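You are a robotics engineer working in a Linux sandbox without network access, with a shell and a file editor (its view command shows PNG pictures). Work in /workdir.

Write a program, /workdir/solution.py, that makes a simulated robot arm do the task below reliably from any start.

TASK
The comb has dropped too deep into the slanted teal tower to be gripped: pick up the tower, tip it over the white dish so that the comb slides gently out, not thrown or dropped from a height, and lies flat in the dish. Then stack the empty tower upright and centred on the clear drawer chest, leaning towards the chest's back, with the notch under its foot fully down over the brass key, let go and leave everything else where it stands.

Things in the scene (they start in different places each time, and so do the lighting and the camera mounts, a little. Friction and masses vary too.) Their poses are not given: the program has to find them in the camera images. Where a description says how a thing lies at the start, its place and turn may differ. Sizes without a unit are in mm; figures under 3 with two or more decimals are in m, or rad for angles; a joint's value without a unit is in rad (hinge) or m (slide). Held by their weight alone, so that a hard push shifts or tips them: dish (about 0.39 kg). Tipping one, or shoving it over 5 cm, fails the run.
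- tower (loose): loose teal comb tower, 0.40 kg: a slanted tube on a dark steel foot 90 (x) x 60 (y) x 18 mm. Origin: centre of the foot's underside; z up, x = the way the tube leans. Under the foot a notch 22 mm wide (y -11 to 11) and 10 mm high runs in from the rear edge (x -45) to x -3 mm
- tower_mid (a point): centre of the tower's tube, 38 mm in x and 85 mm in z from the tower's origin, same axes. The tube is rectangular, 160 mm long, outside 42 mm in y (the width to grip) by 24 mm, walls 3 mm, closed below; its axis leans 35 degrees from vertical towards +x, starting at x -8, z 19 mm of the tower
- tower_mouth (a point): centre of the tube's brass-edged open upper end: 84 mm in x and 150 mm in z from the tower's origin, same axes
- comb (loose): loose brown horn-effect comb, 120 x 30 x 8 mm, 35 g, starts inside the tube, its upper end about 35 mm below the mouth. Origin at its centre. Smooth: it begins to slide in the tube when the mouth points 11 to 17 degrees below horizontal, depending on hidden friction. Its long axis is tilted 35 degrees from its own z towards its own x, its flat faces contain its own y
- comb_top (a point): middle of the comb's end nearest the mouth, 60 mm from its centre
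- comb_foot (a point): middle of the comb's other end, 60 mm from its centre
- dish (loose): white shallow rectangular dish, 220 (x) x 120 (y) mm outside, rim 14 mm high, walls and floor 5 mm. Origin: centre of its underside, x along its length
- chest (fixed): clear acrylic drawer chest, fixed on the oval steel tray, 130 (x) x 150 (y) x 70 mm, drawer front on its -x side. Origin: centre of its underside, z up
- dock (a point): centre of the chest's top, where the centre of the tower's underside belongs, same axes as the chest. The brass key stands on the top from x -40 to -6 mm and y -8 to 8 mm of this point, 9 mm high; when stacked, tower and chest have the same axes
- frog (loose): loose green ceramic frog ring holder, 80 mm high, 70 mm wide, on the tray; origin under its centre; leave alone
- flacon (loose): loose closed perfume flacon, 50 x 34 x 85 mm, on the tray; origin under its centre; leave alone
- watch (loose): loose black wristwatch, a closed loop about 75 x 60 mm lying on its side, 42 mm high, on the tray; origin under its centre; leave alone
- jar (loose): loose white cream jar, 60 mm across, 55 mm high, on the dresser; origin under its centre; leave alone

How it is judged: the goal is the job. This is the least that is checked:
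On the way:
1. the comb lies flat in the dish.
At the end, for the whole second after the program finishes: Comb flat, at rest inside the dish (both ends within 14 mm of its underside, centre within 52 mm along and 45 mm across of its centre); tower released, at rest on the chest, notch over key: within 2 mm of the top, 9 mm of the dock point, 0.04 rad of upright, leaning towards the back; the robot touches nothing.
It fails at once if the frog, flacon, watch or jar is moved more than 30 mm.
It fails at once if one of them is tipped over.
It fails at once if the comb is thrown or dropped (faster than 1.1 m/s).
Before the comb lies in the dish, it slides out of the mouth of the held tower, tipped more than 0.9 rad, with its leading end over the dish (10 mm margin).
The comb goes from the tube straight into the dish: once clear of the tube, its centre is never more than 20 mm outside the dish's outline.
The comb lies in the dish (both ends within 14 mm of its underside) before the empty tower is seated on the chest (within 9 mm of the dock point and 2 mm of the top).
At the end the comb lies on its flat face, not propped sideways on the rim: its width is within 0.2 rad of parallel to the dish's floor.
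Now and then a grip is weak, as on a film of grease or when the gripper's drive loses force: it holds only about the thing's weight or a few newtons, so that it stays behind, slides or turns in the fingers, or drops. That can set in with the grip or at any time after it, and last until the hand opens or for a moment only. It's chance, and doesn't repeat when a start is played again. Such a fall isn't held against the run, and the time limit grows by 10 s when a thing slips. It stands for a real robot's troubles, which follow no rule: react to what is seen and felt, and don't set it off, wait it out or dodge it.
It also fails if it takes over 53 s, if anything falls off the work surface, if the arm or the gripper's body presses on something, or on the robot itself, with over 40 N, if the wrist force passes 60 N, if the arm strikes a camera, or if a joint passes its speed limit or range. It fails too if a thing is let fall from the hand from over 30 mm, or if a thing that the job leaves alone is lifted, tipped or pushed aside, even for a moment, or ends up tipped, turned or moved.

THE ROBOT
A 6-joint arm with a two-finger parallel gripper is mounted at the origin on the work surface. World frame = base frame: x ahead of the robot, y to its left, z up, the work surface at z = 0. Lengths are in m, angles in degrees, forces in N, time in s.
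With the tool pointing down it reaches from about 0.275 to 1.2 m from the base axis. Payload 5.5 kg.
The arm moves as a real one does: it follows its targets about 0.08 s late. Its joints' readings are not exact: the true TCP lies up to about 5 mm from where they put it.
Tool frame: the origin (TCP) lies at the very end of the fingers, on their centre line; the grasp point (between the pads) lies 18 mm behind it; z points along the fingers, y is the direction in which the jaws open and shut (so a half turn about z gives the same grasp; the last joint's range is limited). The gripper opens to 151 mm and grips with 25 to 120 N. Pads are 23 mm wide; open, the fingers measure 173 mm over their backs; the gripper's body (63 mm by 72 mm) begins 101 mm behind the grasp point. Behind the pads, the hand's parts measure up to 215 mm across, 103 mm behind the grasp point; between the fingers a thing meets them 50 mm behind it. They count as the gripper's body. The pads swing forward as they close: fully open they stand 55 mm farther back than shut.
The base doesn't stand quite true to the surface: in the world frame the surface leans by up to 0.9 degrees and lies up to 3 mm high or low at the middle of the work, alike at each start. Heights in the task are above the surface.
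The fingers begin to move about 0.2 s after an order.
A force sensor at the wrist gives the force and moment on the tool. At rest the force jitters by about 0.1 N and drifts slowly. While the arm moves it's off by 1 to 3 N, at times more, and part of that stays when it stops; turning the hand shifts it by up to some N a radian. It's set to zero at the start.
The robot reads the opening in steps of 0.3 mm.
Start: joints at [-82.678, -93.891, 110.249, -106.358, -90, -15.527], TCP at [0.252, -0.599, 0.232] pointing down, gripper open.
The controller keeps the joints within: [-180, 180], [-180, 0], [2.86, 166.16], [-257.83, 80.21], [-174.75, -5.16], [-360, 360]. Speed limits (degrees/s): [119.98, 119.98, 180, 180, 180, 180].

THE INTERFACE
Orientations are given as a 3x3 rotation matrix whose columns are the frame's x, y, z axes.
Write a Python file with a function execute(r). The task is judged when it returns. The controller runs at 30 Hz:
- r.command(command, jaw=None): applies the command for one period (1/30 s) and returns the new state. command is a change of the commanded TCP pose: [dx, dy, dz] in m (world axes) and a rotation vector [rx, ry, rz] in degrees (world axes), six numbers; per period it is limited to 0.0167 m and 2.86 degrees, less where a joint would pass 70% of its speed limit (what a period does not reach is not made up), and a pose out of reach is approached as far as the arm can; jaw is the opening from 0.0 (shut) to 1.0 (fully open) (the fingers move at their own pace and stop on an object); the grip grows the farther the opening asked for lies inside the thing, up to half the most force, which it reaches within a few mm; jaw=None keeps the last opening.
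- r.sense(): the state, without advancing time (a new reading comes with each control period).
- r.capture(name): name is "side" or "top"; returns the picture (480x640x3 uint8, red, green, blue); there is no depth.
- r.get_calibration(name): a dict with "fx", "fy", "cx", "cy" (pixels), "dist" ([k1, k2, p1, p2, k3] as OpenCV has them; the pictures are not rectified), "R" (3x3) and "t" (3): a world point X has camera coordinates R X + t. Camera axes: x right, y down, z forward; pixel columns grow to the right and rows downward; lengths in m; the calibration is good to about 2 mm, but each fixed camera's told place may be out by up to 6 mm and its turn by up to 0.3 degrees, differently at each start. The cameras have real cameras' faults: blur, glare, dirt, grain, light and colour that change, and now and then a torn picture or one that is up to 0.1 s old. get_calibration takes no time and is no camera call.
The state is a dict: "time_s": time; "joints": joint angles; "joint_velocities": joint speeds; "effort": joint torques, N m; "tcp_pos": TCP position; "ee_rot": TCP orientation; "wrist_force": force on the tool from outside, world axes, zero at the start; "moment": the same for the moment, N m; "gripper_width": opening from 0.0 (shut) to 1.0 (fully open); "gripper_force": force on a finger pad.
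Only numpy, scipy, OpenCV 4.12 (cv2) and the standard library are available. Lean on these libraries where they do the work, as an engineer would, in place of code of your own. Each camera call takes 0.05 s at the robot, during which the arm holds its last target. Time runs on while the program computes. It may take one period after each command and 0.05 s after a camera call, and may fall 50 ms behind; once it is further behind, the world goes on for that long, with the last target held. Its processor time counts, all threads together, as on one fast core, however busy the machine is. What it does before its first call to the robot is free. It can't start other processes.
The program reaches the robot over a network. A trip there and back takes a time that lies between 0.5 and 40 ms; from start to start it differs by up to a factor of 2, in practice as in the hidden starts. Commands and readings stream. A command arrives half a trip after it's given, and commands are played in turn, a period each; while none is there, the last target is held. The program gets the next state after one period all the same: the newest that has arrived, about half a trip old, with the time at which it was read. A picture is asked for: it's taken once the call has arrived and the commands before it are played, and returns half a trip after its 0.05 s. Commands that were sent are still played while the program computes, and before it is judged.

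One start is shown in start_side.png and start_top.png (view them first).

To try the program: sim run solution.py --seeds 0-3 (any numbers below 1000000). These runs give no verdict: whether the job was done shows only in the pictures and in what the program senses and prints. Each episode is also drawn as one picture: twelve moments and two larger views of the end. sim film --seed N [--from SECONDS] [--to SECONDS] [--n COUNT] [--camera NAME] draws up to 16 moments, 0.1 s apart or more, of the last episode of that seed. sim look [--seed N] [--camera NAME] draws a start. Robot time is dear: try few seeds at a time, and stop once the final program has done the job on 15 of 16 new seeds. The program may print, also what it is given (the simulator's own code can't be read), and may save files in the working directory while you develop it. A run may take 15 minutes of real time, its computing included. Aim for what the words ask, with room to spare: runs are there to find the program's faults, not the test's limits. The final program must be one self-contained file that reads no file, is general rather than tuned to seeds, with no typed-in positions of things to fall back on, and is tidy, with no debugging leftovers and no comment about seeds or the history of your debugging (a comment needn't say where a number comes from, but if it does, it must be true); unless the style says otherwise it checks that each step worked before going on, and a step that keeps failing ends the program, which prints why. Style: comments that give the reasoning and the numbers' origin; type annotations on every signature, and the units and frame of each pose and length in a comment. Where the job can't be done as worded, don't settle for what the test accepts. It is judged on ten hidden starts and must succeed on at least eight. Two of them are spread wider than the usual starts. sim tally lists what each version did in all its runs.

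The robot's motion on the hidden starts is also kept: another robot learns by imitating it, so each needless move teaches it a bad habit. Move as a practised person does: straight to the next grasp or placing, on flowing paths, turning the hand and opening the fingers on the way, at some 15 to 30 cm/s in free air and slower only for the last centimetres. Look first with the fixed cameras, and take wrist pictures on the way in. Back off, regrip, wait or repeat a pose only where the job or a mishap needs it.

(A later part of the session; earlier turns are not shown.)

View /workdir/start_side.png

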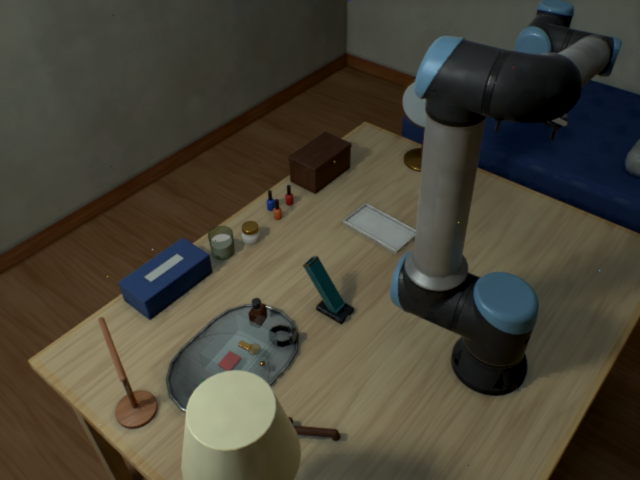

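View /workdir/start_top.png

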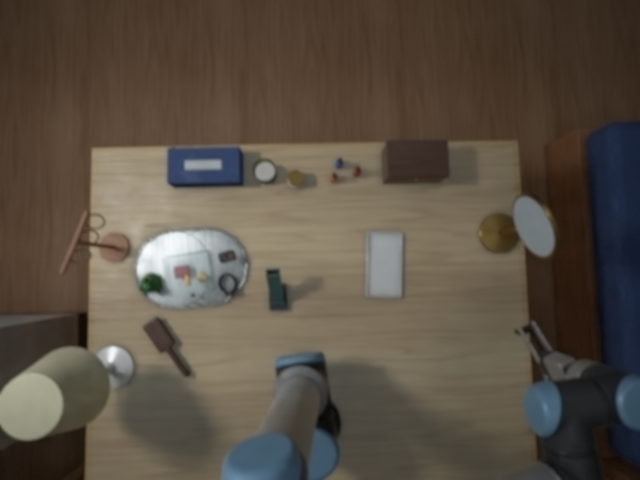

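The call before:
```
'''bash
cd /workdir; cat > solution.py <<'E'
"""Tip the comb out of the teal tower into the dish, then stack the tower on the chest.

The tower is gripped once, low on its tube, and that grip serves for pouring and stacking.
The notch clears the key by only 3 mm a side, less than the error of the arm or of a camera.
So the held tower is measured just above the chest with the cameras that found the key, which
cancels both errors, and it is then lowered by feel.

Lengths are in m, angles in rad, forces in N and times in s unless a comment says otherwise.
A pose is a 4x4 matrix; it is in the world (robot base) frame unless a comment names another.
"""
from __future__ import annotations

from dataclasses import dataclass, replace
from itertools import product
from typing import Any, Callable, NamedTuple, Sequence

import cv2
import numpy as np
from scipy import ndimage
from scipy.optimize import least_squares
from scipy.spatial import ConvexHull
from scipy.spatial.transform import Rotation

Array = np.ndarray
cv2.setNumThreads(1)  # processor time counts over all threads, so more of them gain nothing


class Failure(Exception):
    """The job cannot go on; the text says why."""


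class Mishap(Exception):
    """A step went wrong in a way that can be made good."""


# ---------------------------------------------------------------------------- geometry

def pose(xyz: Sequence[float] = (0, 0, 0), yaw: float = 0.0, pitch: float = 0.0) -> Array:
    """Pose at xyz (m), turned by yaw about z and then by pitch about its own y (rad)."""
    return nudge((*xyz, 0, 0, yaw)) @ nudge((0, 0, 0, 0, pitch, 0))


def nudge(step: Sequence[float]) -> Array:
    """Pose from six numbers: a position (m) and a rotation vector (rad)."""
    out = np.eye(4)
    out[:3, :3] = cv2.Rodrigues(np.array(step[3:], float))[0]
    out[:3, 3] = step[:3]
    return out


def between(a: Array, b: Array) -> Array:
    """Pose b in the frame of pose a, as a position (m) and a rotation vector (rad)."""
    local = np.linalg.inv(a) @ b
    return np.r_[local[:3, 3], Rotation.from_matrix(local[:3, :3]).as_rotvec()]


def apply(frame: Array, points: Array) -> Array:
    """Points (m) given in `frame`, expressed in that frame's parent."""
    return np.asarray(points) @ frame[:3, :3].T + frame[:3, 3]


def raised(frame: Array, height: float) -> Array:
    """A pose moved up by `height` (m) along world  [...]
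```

View /workdir/pics/t.png

```text
[-38.   84.8  31.1  93.7   0.    0. ] [ 0.   0.  25.6]
[-38.  -84.8  31.1 -93.7  -0.   -0. ] [ 0.   0.  25.6]
[-38.   0.   0.   0.   0.   0.] [ 0.  0. 85.]
[-92.7   0.   42.6   0.   71.3   0. ] [ 0.   0.  33.9]
[  89.3    0.    45.9   -0.  -130.5   -0. ] [ 0.   0.  19.6]
[-17.6   0.  171.4   0.  145.    0. ] [ 0.  0. 80.]
[[  940.     0.   342.    21.]
 [    0. -1000.     0.     0.]
 [  342.     0.  -940.    40.]
 [    0.     0.     0.  1000.]]
[539.5  63.5  -4.  -19.7] [586.4 262.6  -3.2  13. ] [ 595.4 -170.9   70.6    0.1] False 0.75 [-2.3  1.5  2.7  0.4 -0.1  0.2] 0.81 0.78
[456.   38.   -4.1 -21.1] [ 519.6 -280.3   -4.8    9. ] [570.3 367.6  72.2  -5. ] False 0.62 [ 0.9 -0.7 -1.2 -0.1  0.1 -0.4] 0.95 0.69
[499.2  53.7  -4.   16.6] [ 546.7 -333.3   -5.   -17.9] [602.1 335.1  72.1 -11. ] False 0.59 [ 0.3  0.3 -0.1  0.4 -0.4  0.7] 0.98 0.70
[546.2  25.5  -4.   26.6] [574.7 326.4  -3.  -13.5] [ 562.3 -360.    70.     0.5] False 0.56 [-0.1 -1.  -1.   0.3  0.3  0.1] 0.98 0.69
[539.1 -66.5  -4.4  10.4] [ 582.1 -346.1   -5.   -13.1] [609.8 361.3  72.2 -11.1] False 0.67 [ 0.1  0.1 -0.3  0.8 -0.2  1.4] 0.97 0.70
[539.1 -43.1  -4.3 -15.3] [557.  164.1  -3.5 -18.3] [ 593.  -328.7   70.1   -6.1] False 0.56 [-2.6  1.7  2.7  0.2  0.4  0.1] 0.96 0.69
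[578.9  89.8  -3.9  25.4] [597.1 276.2  -3.2 -10.5] [ 522.7 -194.8   70.5   10.9] False 0.75 [ 0.2  1.3  0.9  0.4 -0.6  0.9] 0.98 0.68
[585.5  -2.5  -4.2  -6.1] [630.1 313.3  -3.1  13.2] [ 557.3 -287.8   70.2  -10.7] False 0.80 [-0.2  1.   1.2  0.2 -0.7  0.5] 0.98 0.67
[495.8  65.7  -4.  -12.9] [536.9 333.4  -3.   16.8] [ 528.9 -216.5   70.4   -2. ] False 0.53 [-2.6  2.2  3.5  0.4  0.   0.6] 0.97 0.68
[544.7 126.4  -3.8 -22.5] [ 604.6 -271.7   -4.8   -5.2] [563.4 378.6  72.2   1. ] False 0.52 [-0.2  0.1  0.4  0.  -0.1  0.1] 0.97 0.67
Traceback (most recent call last):
  File "/workdir/t6.py", line 16, in <module>
    t=time.time();j=Job(R(d));t=time.time()-t;t1=time.time();l=find_loose_tower(j.views)
                    ~~~^^^^^^
  File "/workdir/solution.py", line 755, in __init__
    self.tower, self.dish, self.dock = self.survey()  # world poses, m
                                       ~~~~~~~~~~~^^
  File "/workdir/solution.py", line 787, in survey
    raise Failure(f"the {'tower' if tower.support <= FOUND else 'dish'} is not to be seen")
solution.Failure: the tower is not to be seen
```

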